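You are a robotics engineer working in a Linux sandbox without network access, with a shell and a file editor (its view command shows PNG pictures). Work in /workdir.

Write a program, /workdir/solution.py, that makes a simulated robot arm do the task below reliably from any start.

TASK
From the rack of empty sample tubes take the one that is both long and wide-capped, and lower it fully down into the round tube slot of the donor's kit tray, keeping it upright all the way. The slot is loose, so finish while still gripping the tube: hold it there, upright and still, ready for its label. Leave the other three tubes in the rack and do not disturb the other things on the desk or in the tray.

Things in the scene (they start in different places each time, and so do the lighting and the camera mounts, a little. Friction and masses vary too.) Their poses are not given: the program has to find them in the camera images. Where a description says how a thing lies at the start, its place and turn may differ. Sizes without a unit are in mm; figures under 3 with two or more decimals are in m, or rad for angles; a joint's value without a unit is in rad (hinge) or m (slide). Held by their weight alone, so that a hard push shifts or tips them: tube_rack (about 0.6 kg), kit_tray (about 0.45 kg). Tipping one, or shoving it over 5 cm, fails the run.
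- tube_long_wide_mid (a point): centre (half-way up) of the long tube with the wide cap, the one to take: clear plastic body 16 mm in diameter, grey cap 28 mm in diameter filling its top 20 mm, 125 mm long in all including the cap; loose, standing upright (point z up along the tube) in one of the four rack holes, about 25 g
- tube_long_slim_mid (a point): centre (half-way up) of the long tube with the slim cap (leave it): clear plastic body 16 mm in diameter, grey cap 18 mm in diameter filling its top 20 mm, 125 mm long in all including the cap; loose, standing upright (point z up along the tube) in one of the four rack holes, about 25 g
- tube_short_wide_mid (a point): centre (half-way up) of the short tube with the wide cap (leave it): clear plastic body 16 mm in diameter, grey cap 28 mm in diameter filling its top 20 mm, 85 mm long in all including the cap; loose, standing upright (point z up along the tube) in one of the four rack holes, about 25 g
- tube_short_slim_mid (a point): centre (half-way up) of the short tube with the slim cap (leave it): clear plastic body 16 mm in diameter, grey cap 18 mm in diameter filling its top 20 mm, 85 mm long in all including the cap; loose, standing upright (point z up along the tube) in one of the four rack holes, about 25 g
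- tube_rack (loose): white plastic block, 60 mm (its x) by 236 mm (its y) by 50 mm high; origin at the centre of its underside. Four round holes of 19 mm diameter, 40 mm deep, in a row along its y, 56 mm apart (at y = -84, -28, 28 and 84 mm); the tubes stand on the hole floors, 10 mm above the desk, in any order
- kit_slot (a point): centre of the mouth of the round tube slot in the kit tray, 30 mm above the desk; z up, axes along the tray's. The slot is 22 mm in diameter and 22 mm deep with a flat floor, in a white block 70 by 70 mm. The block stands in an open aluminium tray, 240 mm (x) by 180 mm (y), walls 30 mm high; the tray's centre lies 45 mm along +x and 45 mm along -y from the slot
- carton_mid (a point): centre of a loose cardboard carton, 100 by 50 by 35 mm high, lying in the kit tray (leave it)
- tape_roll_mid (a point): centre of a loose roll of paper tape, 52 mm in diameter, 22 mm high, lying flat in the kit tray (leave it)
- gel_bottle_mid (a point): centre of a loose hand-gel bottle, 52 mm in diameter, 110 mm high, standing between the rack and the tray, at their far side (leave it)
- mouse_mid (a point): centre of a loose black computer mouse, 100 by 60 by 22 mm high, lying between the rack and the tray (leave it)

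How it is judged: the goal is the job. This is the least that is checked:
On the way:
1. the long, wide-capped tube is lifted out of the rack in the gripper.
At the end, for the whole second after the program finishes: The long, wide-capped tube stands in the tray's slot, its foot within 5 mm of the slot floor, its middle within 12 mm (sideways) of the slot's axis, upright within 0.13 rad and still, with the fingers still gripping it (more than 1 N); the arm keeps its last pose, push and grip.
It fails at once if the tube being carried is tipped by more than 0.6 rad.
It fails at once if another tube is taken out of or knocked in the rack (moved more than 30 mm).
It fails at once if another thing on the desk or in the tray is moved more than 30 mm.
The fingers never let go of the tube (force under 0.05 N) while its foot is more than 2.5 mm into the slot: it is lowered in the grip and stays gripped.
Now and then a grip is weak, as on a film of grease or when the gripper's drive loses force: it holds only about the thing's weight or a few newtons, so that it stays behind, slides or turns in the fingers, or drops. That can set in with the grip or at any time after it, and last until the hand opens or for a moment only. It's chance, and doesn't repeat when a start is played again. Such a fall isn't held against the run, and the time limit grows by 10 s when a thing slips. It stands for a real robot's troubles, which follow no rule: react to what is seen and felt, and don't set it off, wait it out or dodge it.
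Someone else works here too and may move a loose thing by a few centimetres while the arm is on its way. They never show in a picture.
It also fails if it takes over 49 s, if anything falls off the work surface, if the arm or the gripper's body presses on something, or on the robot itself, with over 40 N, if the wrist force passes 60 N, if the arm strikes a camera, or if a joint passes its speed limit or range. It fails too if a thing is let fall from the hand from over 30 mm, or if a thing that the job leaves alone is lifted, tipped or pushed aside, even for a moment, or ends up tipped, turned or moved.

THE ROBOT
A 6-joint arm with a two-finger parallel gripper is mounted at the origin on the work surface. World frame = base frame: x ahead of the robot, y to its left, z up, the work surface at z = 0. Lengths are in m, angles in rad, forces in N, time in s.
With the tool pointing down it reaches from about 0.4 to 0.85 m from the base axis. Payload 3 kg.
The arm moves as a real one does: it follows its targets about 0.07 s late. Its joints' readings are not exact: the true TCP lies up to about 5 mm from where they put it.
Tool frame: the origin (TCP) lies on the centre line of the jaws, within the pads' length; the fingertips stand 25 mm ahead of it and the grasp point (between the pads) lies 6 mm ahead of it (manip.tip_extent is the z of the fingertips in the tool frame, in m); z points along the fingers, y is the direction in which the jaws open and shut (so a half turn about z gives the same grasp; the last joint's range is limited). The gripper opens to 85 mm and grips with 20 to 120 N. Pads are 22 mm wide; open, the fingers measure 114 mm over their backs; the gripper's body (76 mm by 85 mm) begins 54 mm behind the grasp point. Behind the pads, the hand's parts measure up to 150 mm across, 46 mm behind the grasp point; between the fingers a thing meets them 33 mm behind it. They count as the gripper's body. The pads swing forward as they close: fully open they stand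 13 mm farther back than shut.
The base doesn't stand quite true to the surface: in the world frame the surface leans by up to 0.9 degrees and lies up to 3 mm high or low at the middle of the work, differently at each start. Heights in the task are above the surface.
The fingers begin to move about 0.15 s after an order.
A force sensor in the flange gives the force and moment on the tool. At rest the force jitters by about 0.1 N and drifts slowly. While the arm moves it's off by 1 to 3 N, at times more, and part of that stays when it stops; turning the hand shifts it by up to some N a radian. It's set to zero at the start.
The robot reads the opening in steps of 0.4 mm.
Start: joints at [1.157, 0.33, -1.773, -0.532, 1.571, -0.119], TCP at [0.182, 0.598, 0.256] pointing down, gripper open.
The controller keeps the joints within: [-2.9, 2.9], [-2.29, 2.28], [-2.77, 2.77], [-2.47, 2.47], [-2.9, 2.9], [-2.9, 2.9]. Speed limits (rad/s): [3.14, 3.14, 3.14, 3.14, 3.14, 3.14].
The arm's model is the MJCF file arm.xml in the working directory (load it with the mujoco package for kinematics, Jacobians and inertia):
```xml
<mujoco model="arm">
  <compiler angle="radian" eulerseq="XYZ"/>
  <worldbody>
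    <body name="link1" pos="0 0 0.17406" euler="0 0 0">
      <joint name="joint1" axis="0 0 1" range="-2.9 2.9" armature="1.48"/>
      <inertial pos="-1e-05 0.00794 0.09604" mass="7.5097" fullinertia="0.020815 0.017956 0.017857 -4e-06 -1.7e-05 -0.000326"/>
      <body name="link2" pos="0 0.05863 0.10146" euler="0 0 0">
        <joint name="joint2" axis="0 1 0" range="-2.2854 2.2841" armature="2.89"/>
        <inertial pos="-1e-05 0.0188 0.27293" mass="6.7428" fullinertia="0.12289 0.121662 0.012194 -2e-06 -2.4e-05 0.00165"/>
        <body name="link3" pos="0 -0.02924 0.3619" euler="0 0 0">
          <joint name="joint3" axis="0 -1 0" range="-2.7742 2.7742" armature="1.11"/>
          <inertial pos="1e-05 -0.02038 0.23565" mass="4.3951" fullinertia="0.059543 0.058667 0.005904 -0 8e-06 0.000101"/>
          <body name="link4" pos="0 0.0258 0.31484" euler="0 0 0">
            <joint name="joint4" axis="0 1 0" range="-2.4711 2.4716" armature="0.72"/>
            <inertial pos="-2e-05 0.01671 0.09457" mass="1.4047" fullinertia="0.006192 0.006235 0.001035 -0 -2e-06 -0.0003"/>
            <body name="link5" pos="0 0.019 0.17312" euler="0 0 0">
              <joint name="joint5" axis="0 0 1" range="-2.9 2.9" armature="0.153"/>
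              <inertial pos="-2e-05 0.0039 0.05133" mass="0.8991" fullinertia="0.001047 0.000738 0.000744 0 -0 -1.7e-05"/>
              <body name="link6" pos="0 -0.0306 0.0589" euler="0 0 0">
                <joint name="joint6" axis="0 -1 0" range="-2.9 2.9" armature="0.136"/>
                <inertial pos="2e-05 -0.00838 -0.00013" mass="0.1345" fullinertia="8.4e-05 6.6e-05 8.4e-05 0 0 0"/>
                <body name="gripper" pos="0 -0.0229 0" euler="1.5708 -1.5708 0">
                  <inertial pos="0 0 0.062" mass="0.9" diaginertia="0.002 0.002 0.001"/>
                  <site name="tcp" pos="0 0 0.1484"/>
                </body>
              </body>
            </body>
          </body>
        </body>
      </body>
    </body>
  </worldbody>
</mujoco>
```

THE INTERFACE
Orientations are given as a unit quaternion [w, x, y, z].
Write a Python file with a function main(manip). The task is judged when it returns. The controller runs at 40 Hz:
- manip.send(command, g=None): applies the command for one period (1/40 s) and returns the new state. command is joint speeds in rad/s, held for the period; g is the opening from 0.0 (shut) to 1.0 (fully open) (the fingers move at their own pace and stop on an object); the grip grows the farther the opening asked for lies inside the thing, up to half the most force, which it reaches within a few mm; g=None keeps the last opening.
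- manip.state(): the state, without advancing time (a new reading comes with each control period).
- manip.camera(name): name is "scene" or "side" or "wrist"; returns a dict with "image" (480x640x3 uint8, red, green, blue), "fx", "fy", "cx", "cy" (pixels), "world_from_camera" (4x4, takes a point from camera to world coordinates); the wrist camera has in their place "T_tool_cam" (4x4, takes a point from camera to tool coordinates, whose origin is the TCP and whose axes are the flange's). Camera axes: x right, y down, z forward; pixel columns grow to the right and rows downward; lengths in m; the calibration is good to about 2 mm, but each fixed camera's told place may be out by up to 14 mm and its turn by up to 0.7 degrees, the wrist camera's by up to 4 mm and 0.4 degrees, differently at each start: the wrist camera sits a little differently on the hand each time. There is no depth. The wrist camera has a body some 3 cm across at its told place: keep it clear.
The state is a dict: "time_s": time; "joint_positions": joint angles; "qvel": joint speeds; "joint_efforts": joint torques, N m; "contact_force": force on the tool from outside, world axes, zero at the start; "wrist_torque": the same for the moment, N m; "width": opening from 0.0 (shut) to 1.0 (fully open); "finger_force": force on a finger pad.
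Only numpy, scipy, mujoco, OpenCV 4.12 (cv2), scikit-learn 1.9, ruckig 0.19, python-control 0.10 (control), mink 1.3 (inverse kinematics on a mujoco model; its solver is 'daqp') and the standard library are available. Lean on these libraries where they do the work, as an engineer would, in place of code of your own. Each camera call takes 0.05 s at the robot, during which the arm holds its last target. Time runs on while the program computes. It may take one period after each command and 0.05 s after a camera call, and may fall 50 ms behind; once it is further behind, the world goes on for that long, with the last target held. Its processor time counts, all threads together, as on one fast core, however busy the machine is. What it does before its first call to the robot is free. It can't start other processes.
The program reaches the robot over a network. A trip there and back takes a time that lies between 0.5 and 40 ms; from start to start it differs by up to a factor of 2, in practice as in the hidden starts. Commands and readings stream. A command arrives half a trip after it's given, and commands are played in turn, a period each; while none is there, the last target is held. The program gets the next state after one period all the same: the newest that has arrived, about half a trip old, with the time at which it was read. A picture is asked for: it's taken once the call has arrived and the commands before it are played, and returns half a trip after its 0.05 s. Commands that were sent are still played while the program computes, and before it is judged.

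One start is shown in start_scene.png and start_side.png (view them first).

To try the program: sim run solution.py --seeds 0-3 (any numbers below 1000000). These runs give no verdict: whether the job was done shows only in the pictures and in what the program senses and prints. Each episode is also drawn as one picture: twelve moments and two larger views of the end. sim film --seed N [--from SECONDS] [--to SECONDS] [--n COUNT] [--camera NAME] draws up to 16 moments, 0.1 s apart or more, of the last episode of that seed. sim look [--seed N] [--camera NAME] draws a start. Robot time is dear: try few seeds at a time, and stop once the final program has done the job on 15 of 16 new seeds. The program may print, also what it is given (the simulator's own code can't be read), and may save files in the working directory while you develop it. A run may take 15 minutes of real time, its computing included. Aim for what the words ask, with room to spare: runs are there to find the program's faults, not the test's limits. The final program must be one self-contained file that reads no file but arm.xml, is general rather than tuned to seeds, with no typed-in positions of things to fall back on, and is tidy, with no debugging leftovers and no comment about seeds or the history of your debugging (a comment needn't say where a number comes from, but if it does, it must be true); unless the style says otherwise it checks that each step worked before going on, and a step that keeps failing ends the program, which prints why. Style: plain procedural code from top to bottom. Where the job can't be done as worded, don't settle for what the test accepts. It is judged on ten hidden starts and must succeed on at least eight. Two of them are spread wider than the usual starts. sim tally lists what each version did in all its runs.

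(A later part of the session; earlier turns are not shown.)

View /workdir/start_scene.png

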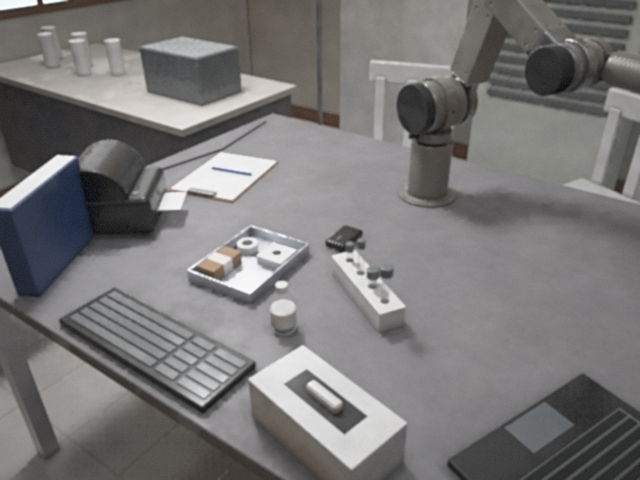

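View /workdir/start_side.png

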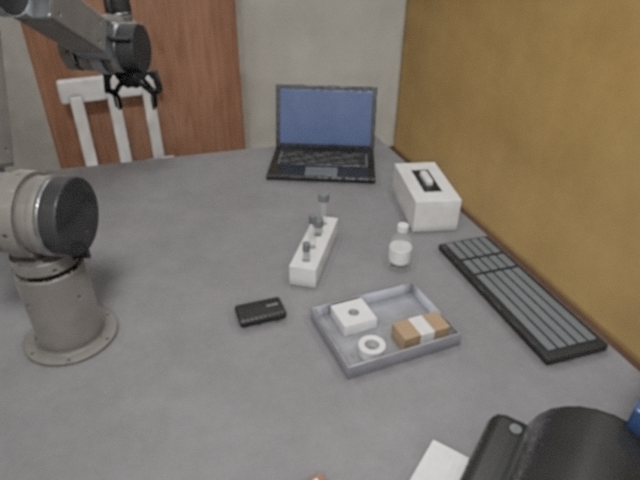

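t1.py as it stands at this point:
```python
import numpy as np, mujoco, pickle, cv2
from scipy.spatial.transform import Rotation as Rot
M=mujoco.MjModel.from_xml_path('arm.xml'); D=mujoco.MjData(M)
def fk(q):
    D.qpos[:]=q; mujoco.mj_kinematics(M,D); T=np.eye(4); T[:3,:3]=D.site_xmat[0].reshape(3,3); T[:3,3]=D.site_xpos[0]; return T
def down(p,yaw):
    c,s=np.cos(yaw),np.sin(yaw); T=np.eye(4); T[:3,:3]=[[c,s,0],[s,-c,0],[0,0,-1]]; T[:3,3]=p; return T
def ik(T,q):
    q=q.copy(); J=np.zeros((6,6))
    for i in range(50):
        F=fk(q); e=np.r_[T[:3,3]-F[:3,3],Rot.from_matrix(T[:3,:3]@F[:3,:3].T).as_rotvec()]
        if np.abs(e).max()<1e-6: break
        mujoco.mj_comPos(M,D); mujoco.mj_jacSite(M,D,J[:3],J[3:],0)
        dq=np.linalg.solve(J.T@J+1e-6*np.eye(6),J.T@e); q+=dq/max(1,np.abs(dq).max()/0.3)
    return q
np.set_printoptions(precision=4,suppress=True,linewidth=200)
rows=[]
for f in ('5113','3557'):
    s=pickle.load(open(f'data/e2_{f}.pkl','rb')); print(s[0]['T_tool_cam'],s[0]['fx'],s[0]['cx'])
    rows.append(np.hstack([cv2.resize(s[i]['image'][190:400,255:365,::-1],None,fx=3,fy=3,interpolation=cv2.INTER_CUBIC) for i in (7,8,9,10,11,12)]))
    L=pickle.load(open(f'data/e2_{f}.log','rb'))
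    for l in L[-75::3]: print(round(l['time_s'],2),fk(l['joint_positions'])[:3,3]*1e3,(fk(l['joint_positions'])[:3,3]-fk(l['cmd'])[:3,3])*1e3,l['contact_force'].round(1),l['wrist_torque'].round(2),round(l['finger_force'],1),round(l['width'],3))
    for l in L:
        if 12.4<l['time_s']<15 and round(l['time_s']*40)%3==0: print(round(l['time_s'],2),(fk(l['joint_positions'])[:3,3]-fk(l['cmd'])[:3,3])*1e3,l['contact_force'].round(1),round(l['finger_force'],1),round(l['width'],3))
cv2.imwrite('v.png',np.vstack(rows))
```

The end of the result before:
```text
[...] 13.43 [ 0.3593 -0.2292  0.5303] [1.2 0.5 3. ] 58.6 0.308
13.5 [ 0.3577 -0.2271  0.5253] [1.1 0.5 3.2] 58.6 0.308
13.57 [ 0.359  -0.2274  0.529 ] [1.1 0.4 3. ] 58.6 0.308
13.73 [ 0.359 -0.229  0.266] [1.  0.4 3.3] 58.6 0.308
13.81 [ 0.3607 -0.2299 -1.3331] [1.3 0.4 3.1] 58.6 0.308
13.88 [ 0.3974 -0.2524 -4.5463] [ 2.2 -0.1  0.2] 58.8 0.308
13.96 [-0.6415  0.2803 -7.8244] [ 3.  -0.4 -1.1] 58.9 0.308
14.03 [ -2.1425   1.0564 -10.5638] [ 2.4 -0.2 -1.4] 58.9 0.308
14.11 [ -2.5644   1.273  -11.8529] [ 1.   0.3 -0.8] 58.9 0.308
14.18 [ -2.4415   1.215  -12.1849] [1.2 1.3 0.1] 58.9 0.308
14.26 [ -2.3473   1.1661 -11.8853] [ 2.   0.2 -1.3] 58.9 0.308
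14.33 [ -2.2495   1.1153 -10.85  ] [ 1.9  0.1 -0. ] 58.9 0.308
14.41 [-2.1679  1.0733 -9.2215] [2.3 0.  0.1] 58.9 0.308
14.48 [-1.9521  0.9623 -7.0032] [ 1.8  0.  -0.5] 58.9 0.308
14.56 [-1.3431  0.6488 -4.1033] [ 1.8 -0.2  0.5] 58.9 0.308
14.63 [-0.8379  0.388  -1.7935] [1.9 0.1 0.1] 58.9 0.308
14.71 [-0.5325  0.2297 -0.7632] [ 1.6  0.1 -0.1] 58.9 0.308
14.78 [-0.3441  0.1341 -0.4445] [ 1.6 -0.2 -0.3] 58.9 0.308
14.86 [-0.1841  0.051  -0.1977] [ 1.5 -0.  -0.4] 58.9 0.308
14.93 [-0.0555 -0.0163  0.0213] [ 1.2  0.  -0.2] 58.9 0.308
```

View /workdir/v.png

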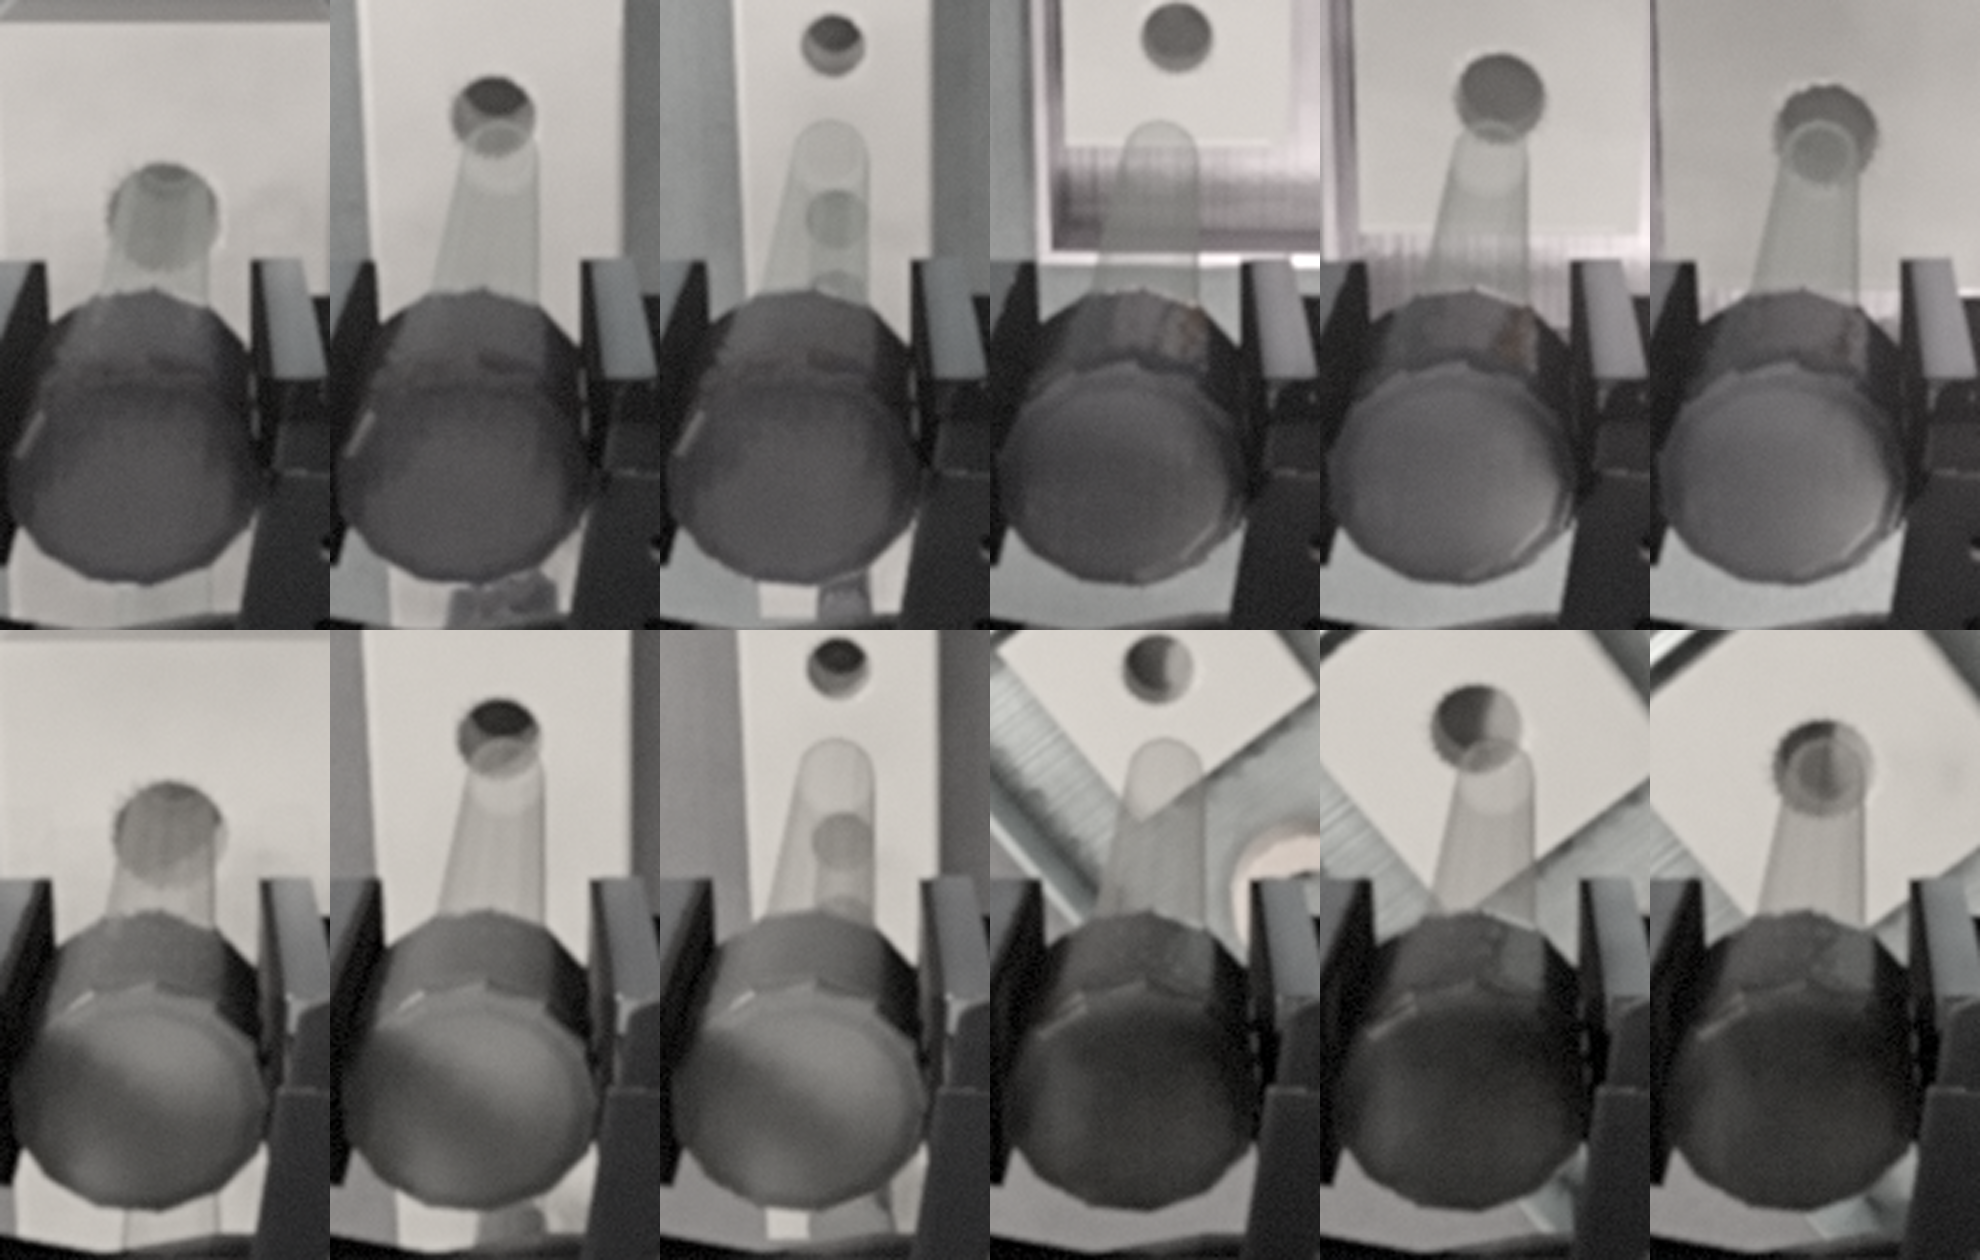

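```bash
cd /workdir; cat > t2.py <<E
$(cat lib0.py vis0.py)
np.set_printoptions(precision=4,suppress=True,linewidth=200)
for f in ('5113','3557'):
    s=pickle.load(open(f'data/e2_{f}.pkl','rb'))
    obs=[]
    for i,c in enumerate(s):
        if c['name']!='wrist' : continue
        v=mkview(c)
        for k,m in enumerate((RACK,SLOT)):
            if (k==0 and i>9) or (k==1 and 1<i<10) or i==15: continue
            r=search(v,m)[0]
            if i<3 or i==10:
                if r[0]<.66: continue
                p0=r[1]
            else: p0=x
            x,fr,md,_=refine(v,m,p0); print(i,k,x*1e3,round(fr,2),round(md,2))
            E=np.vstack(m['parts']); P=np.c_[E[:,:2],np.zeros(len(E))]; N=np.c_[E[:,2:],np.zeros(len(E))]; hole=np.arange(len(E))>=len(m['parts'][0]); T=frame(x)
            uv,n,ok=edges(v,P@T[:3,:3].T+T[:3,3],N@T[:3,:3].T,2)
            obs.append((k,v,P[ok],N[ok],hole[ok],uv[ok],n[ok],x))
    x0=[[o[-1] for o in obs if o[0]==k][-1][:6] for k in (0,1)]
    for free in (0,1):
      def f(x):
        out=[]
        C=np.eye(4); C[:3,:3]=Rot.from_rotvec(x[15:18]).as_matrix(); C[:3,3]=x[12:15]
        for k,v,P,N,hole,uv,n,xx in obs:
            y=x[6*k:6*k+6].copy(); y[3]+=np.round((xx[3]-y[3])/(np.pi/2))*np.pi/2; T=frame(y); w=dict(v,cam=v['cam']@C)
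            p=project(w,P@T[:3,:3].T+T[:3,3]); c=v['K'][:2,2]; d=(p-c)/v['K'][0,0]; p=c+(p-c)*(1+free*(x[18]+x[19]*(d**2).sum(1,keepdims=True)))
            out.append((((p-uv)*n).sum(1)+np.where(hole,x[20],x[21]))/.3)
        return np.r_[np.concatenate(out),x[12:15]/.003,x[15:18]/.005,x[18:20]/.1]
      r=least_squares(f,np.r_[x0[0],x0[1],np.zeros(10)],loss='cauchy',x_scale='jac'); print(r.cost,np.median(np.abs(r.fun))*.3,'\n',r.x[:12]*1e3,'\n',r.x[12:18]*1e3,r.x[18:])
    L=pickle.load(open(f'data/e2_{f}.log','rb'))
    t=np.array([l['time_s'] for l in L]); Q=np.array([l['joint_positions'] for l in L]); C=np.array([l['cmd'] for l in L])
    V=np.diff(C,axis=0,prepend=C[:1])*40
    import matplotlib; matplotlib.use('Agg'); import matplotlib.pyplot as plt
    fig,ax=plt.subplots(6,1,figsize=(16,12))
    for j in range(6):
        ax[j].plot(t,(Q[:,j]-np.interp(np.arange(len(t))-4,np.arange(len(t)),C[:,j]))*1e3); ax[j].plot(t,V[:,j]*10); ax[j].grid(); ax[j].set_ylim(-12,12)
    plt.savefig('v.png')
E
python t2.py
```

```text
0 0 [523.6466 312.0026  47.8461 260.3508  -3.2072  -3.7814  -0.0036  -0.4779] 0.86 0.12
0 1 [ 491.856   -95.8357   33.7879 1368.1404  -20.3675   25.8203   -1.0853   -0.0404] 0.99 0.09
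1 1 [ 493.2339  -96.5028   33.2111 1362.1002   38.0626   -5.1015   -0.8381   -0.0162] 0.99 0.09
3 0 [ 493.2339  -96.5028   50.0149 1362.1002    0.        0.        0.        0.    ] 0.0 nan
4 0 [ 493.2339  -96.5028   50.0149 1362.1002    0.        0.        0.        0.    ] 0.0 nan
5 0 [ 493.2339  -96.5028   50.0149 1362.1002    0.        0.        0.        0.    ] 0.0 nan
6 0 [ 493.2339  -96.5028   50.0149 1362.1002    0.        0.        0.        0.    ] 0.0 nan
7 0 [ 493.2339  -96.5028   50.0149 1362.1002    0.        0.        0.        0.    ] 0.0 nan
8 0 [ 493.2339  -96.5028   50.0149 1362.1002    0.        0.        0.        0.    ] 0.0 nan
9 0 [ 493.2339  -96.5028   50.0149 1362.1002    0.        0.        0.        0.    ] 0.0 nan
10 1 [ 492.6813  -96.4798   31.0061 1369.4893    6.9699  -31.6741   -0.3746   -0.0119] 0.94 0.11
11 1 [ 492.0333  -96.3761   28.1491 1361.3921   54.6387  -55.0873   -0.0409    0.0058] 0.76 0.19
12 1 [ 491.3846  -96.0659   24.7324 1363.2372  138.8422   -0.2732    0.3269    0.0165] 0.59 0.27
233.7818706924333 0.18542494491925723 
 [   527.4074    315.8186     51.1574  12832.9354  12600.8176 -13958.0376    496.4197    -92.215      31.8725   1374.6746    -28.4654      7.1364] 
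 [-6.0387 -0.0618  0.3108  7.1687  3.3583 -3.7138] [-0.      0.     -0.5083 -0.013 ]
183.60922812754228 0.16764990910472913 
 [   521.878     306.6996     39.7607  14402.5497  11582.8934 -22263.13      490.7001   -101.1678     21.8086   1370.84        1.3625    -11.0742] 
 [ 5.1903 -2.0478 -0.3392 -2.2644 -0.2245 -3.662 ] [ 0.0203  0.0075 -0.3729 -0.2064]
numpy/_core/fromnumeric.py:3860: RuntimeWarning: Mean of empty slice.
  return _methods._mean(a, axis=axis, dtype=dtype,
numpy/_core/_methods.py:144: RuntimeWarning: invalid value encountered in scalar divide
  ret = ret.dtype.type(ret / rcount)
Traceback (most recent call last):
  File "/workdir/t2.py", line 134, in <module>
    L=pickle.load(open(f'data/e2_{f}.log','rb'))
                  ~~~~^^^^^^^^^^^^^^^^^^^^^^^^^
FileNotFoundError: [Errno 2] No such file or directory: 'data/e2_<function f at 0x7f4b16dc72e0>.log'
```

```bash
cd /workdir; sed -i "s/for f in ('5113','3557'):/for fn in ('5113','3557'):/; s/e2_{f}/e2_{fn}/g; s/if r\[0\]<.66: continue/if r[0]<(.6 if k==0 else .66) or (k==1 and i==2): continue/" t2.py; python t2.py
```

```text
0 0 [523.6466 312.0026  47.8461 260.3508  -3.2072  -3.7814  -0.0036  -0.4779] 0.86 0.12
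0 1 [ 491.856   -95.8357   33.7879 1368.1404  -20.3675   25.8203   -1.0853   -0.0404] 0.99 0.09
1 1 [ 493.2339  -96.5028   33.2111 1362.1002   38.0626   -5.1015   -0.8381   -0.0162] 0.99 0.09
2 0 [523.4261 311.7216  47.8024 258.5443  -6.692    7.3238   0.5898   0.0741] 0.78 0.16
3 0 [523.6153 311.3217  48.652  257.1873   8.6908   3.947    0.3419   0.2306] 0.74 0.18
4 0 [524.045  311.3859  48.1033 257.0341   2.9073  -5.9949   0.4239   0.1956] 0.78 0.24
5 0 [523.7496 311.1637  48.1831 258.8849  -1.8163   3.953    0.2957   0.0792] 0.55 0.19
6 0 [523.9967 311.5748  48.6203 258.9604  -2.436    4.7295   0.1027   0.1234] 0.37 0.15
7 0 [524.2577 311.5295  49.9272 261.6918 -10.236  -11.5319   0.195    0.0598] 0.23 0.14
8 0 [522.6691 310.655   48.9761 274.7424  -2.1053  -5.107   -0.146    0.0264] 0.31 0.14
9 0 [522.1957 310.903   50.0915 273.404    7.7     -0.3254   0.2206   0.176 ] 0.44 0.11
10 1 [ 492.6813  -96.4798   31.0061 1369.4893    6.9699  -31.6741   -0.3746   -0.0119] 0.94 0.11
11 1 [ 492.0333  -96.3761   28.1491 1361.3921   54.6387  -55.0873   -0.0409    0.0058] 0.76 0.19
12 1 [ 491.3846  -96.0659   24.7324 1363.2372  138.8422   -0.2732    0.3269    0.0165] 0.59 0.27
823.385339173165 0.3299957129005162 
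 [ 523.7781  311.059    46.7344  258.0141    8.0636   -4.9233  492.4307  -96.7074   30.1425 1363.4257   10.2561  -46.8994] 
 [-0.6818  0.5163  1.1131  2.1703  2.5863  0.1123] [-0.     -0.      0.0865  0.0485]
788.9642476358265 0.3128732152864256 
 [ 523.898   311.0092   44.3866  258.8294    7.3883    1.6155  492.3008  -96.6093   26.5913 1364.3558   16.4262  -43.1758] 
 [-0.6985  0.3366  0.98    3.4803  2.8987 -0.5842] [ 0.0049  0.0165  0.1414 -0.0408]
0 1 [ 519.507   372.6787   40.6361 1276.6423    5.0332  -15.7342   -1.0492   -0.0402] 0.85 0.07
1 0 [ 503.464  -271.0387   39.9989 2509.4935   -4.3915  -33.082    -0.1502   -0.835 ] 0.83 0.12
2 0 [ 505.7097 -267.7679   43.6543 2512.1669    2.5788   -5.0607    0.3421   -0.0822] 0.75 0.11
3 0 [ 504.4739 -268.1673   41.1712 2511.0546    2.4419  -16.8565    0.1608   -0.2633] 0.75 0.09
4 0 [ 503.2421 -271.555    41.0726 2513.1494    2.5134    2.7232   -0.0603   -0.3954] 0.83 0.14
5 0 [ 503.7365 -268.4503   41.755  2512.8187    6.1148  -12.4208    0.147    -0.1953] 0.53 0.11
6 0 [ 503.9351 -268.5071   42.7056 2511.3303   12.4705   -5.3587    0.0889   -0.0183] 0.38 0.13
7 0 [ 503.8187 -268.3083   40.9462 2509.3416   26.9452   -9.4085    0.2127   -0.0885] 0.25 0.27
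8 0 [ 503.103  -267.4796   44.6324 2529.1127   -1.4392   -3.506    -0.3641    0.0082] 0.35 0.18
9 0 [ 502.3875 -267.9419   39.3125 2528.5855    2.3086   -2.9802   -0.0347   -0.5575] 0.48 0.13
10 1 [ 518.4279  378.0621   39.137  1287.7628   -9.8873  -65.1546   -0.5309   -0.0384] 0.99 0.17
11 1 [ 518.5422  378.136    36.4473 1287.029    -0.3378  -20.8924   -0.322    -0.031 ] 0.95 0.17
12 1 [ 518.5875  378.6385   35.8659 1287.5499  -10.6154  -17.4611   -0.2379   -0.0282] 0.66 0.27
752.0304079828352 0.28133313432346785 
 [ 502.1005 -270.0147   41.2892 2517.1524   17.9578  -14.3263  515.0405  377.3064   32.6872 1296.0408  -30.2835   -9.8318] 
 [-1.1898  2.7399  0.8142  1.4131  0.8179 -6.8998] [-0.      0.     -0.0313 -0.3847]
742.9738422357041 0.28387550605978984 
 [ 502.0965 -269.9925   42.0443 2516.5688   14.625   -17.1235  515.0998  377.3564   33.6212 1295.1814  -28.5128  -10.6229] 
 [-1.0518  2.7107  0.8382  0.7073  0.3892 -6.6852] [-0.0054  0.0149 -0.0217 -0.4678]
```

View /workdir/v.png

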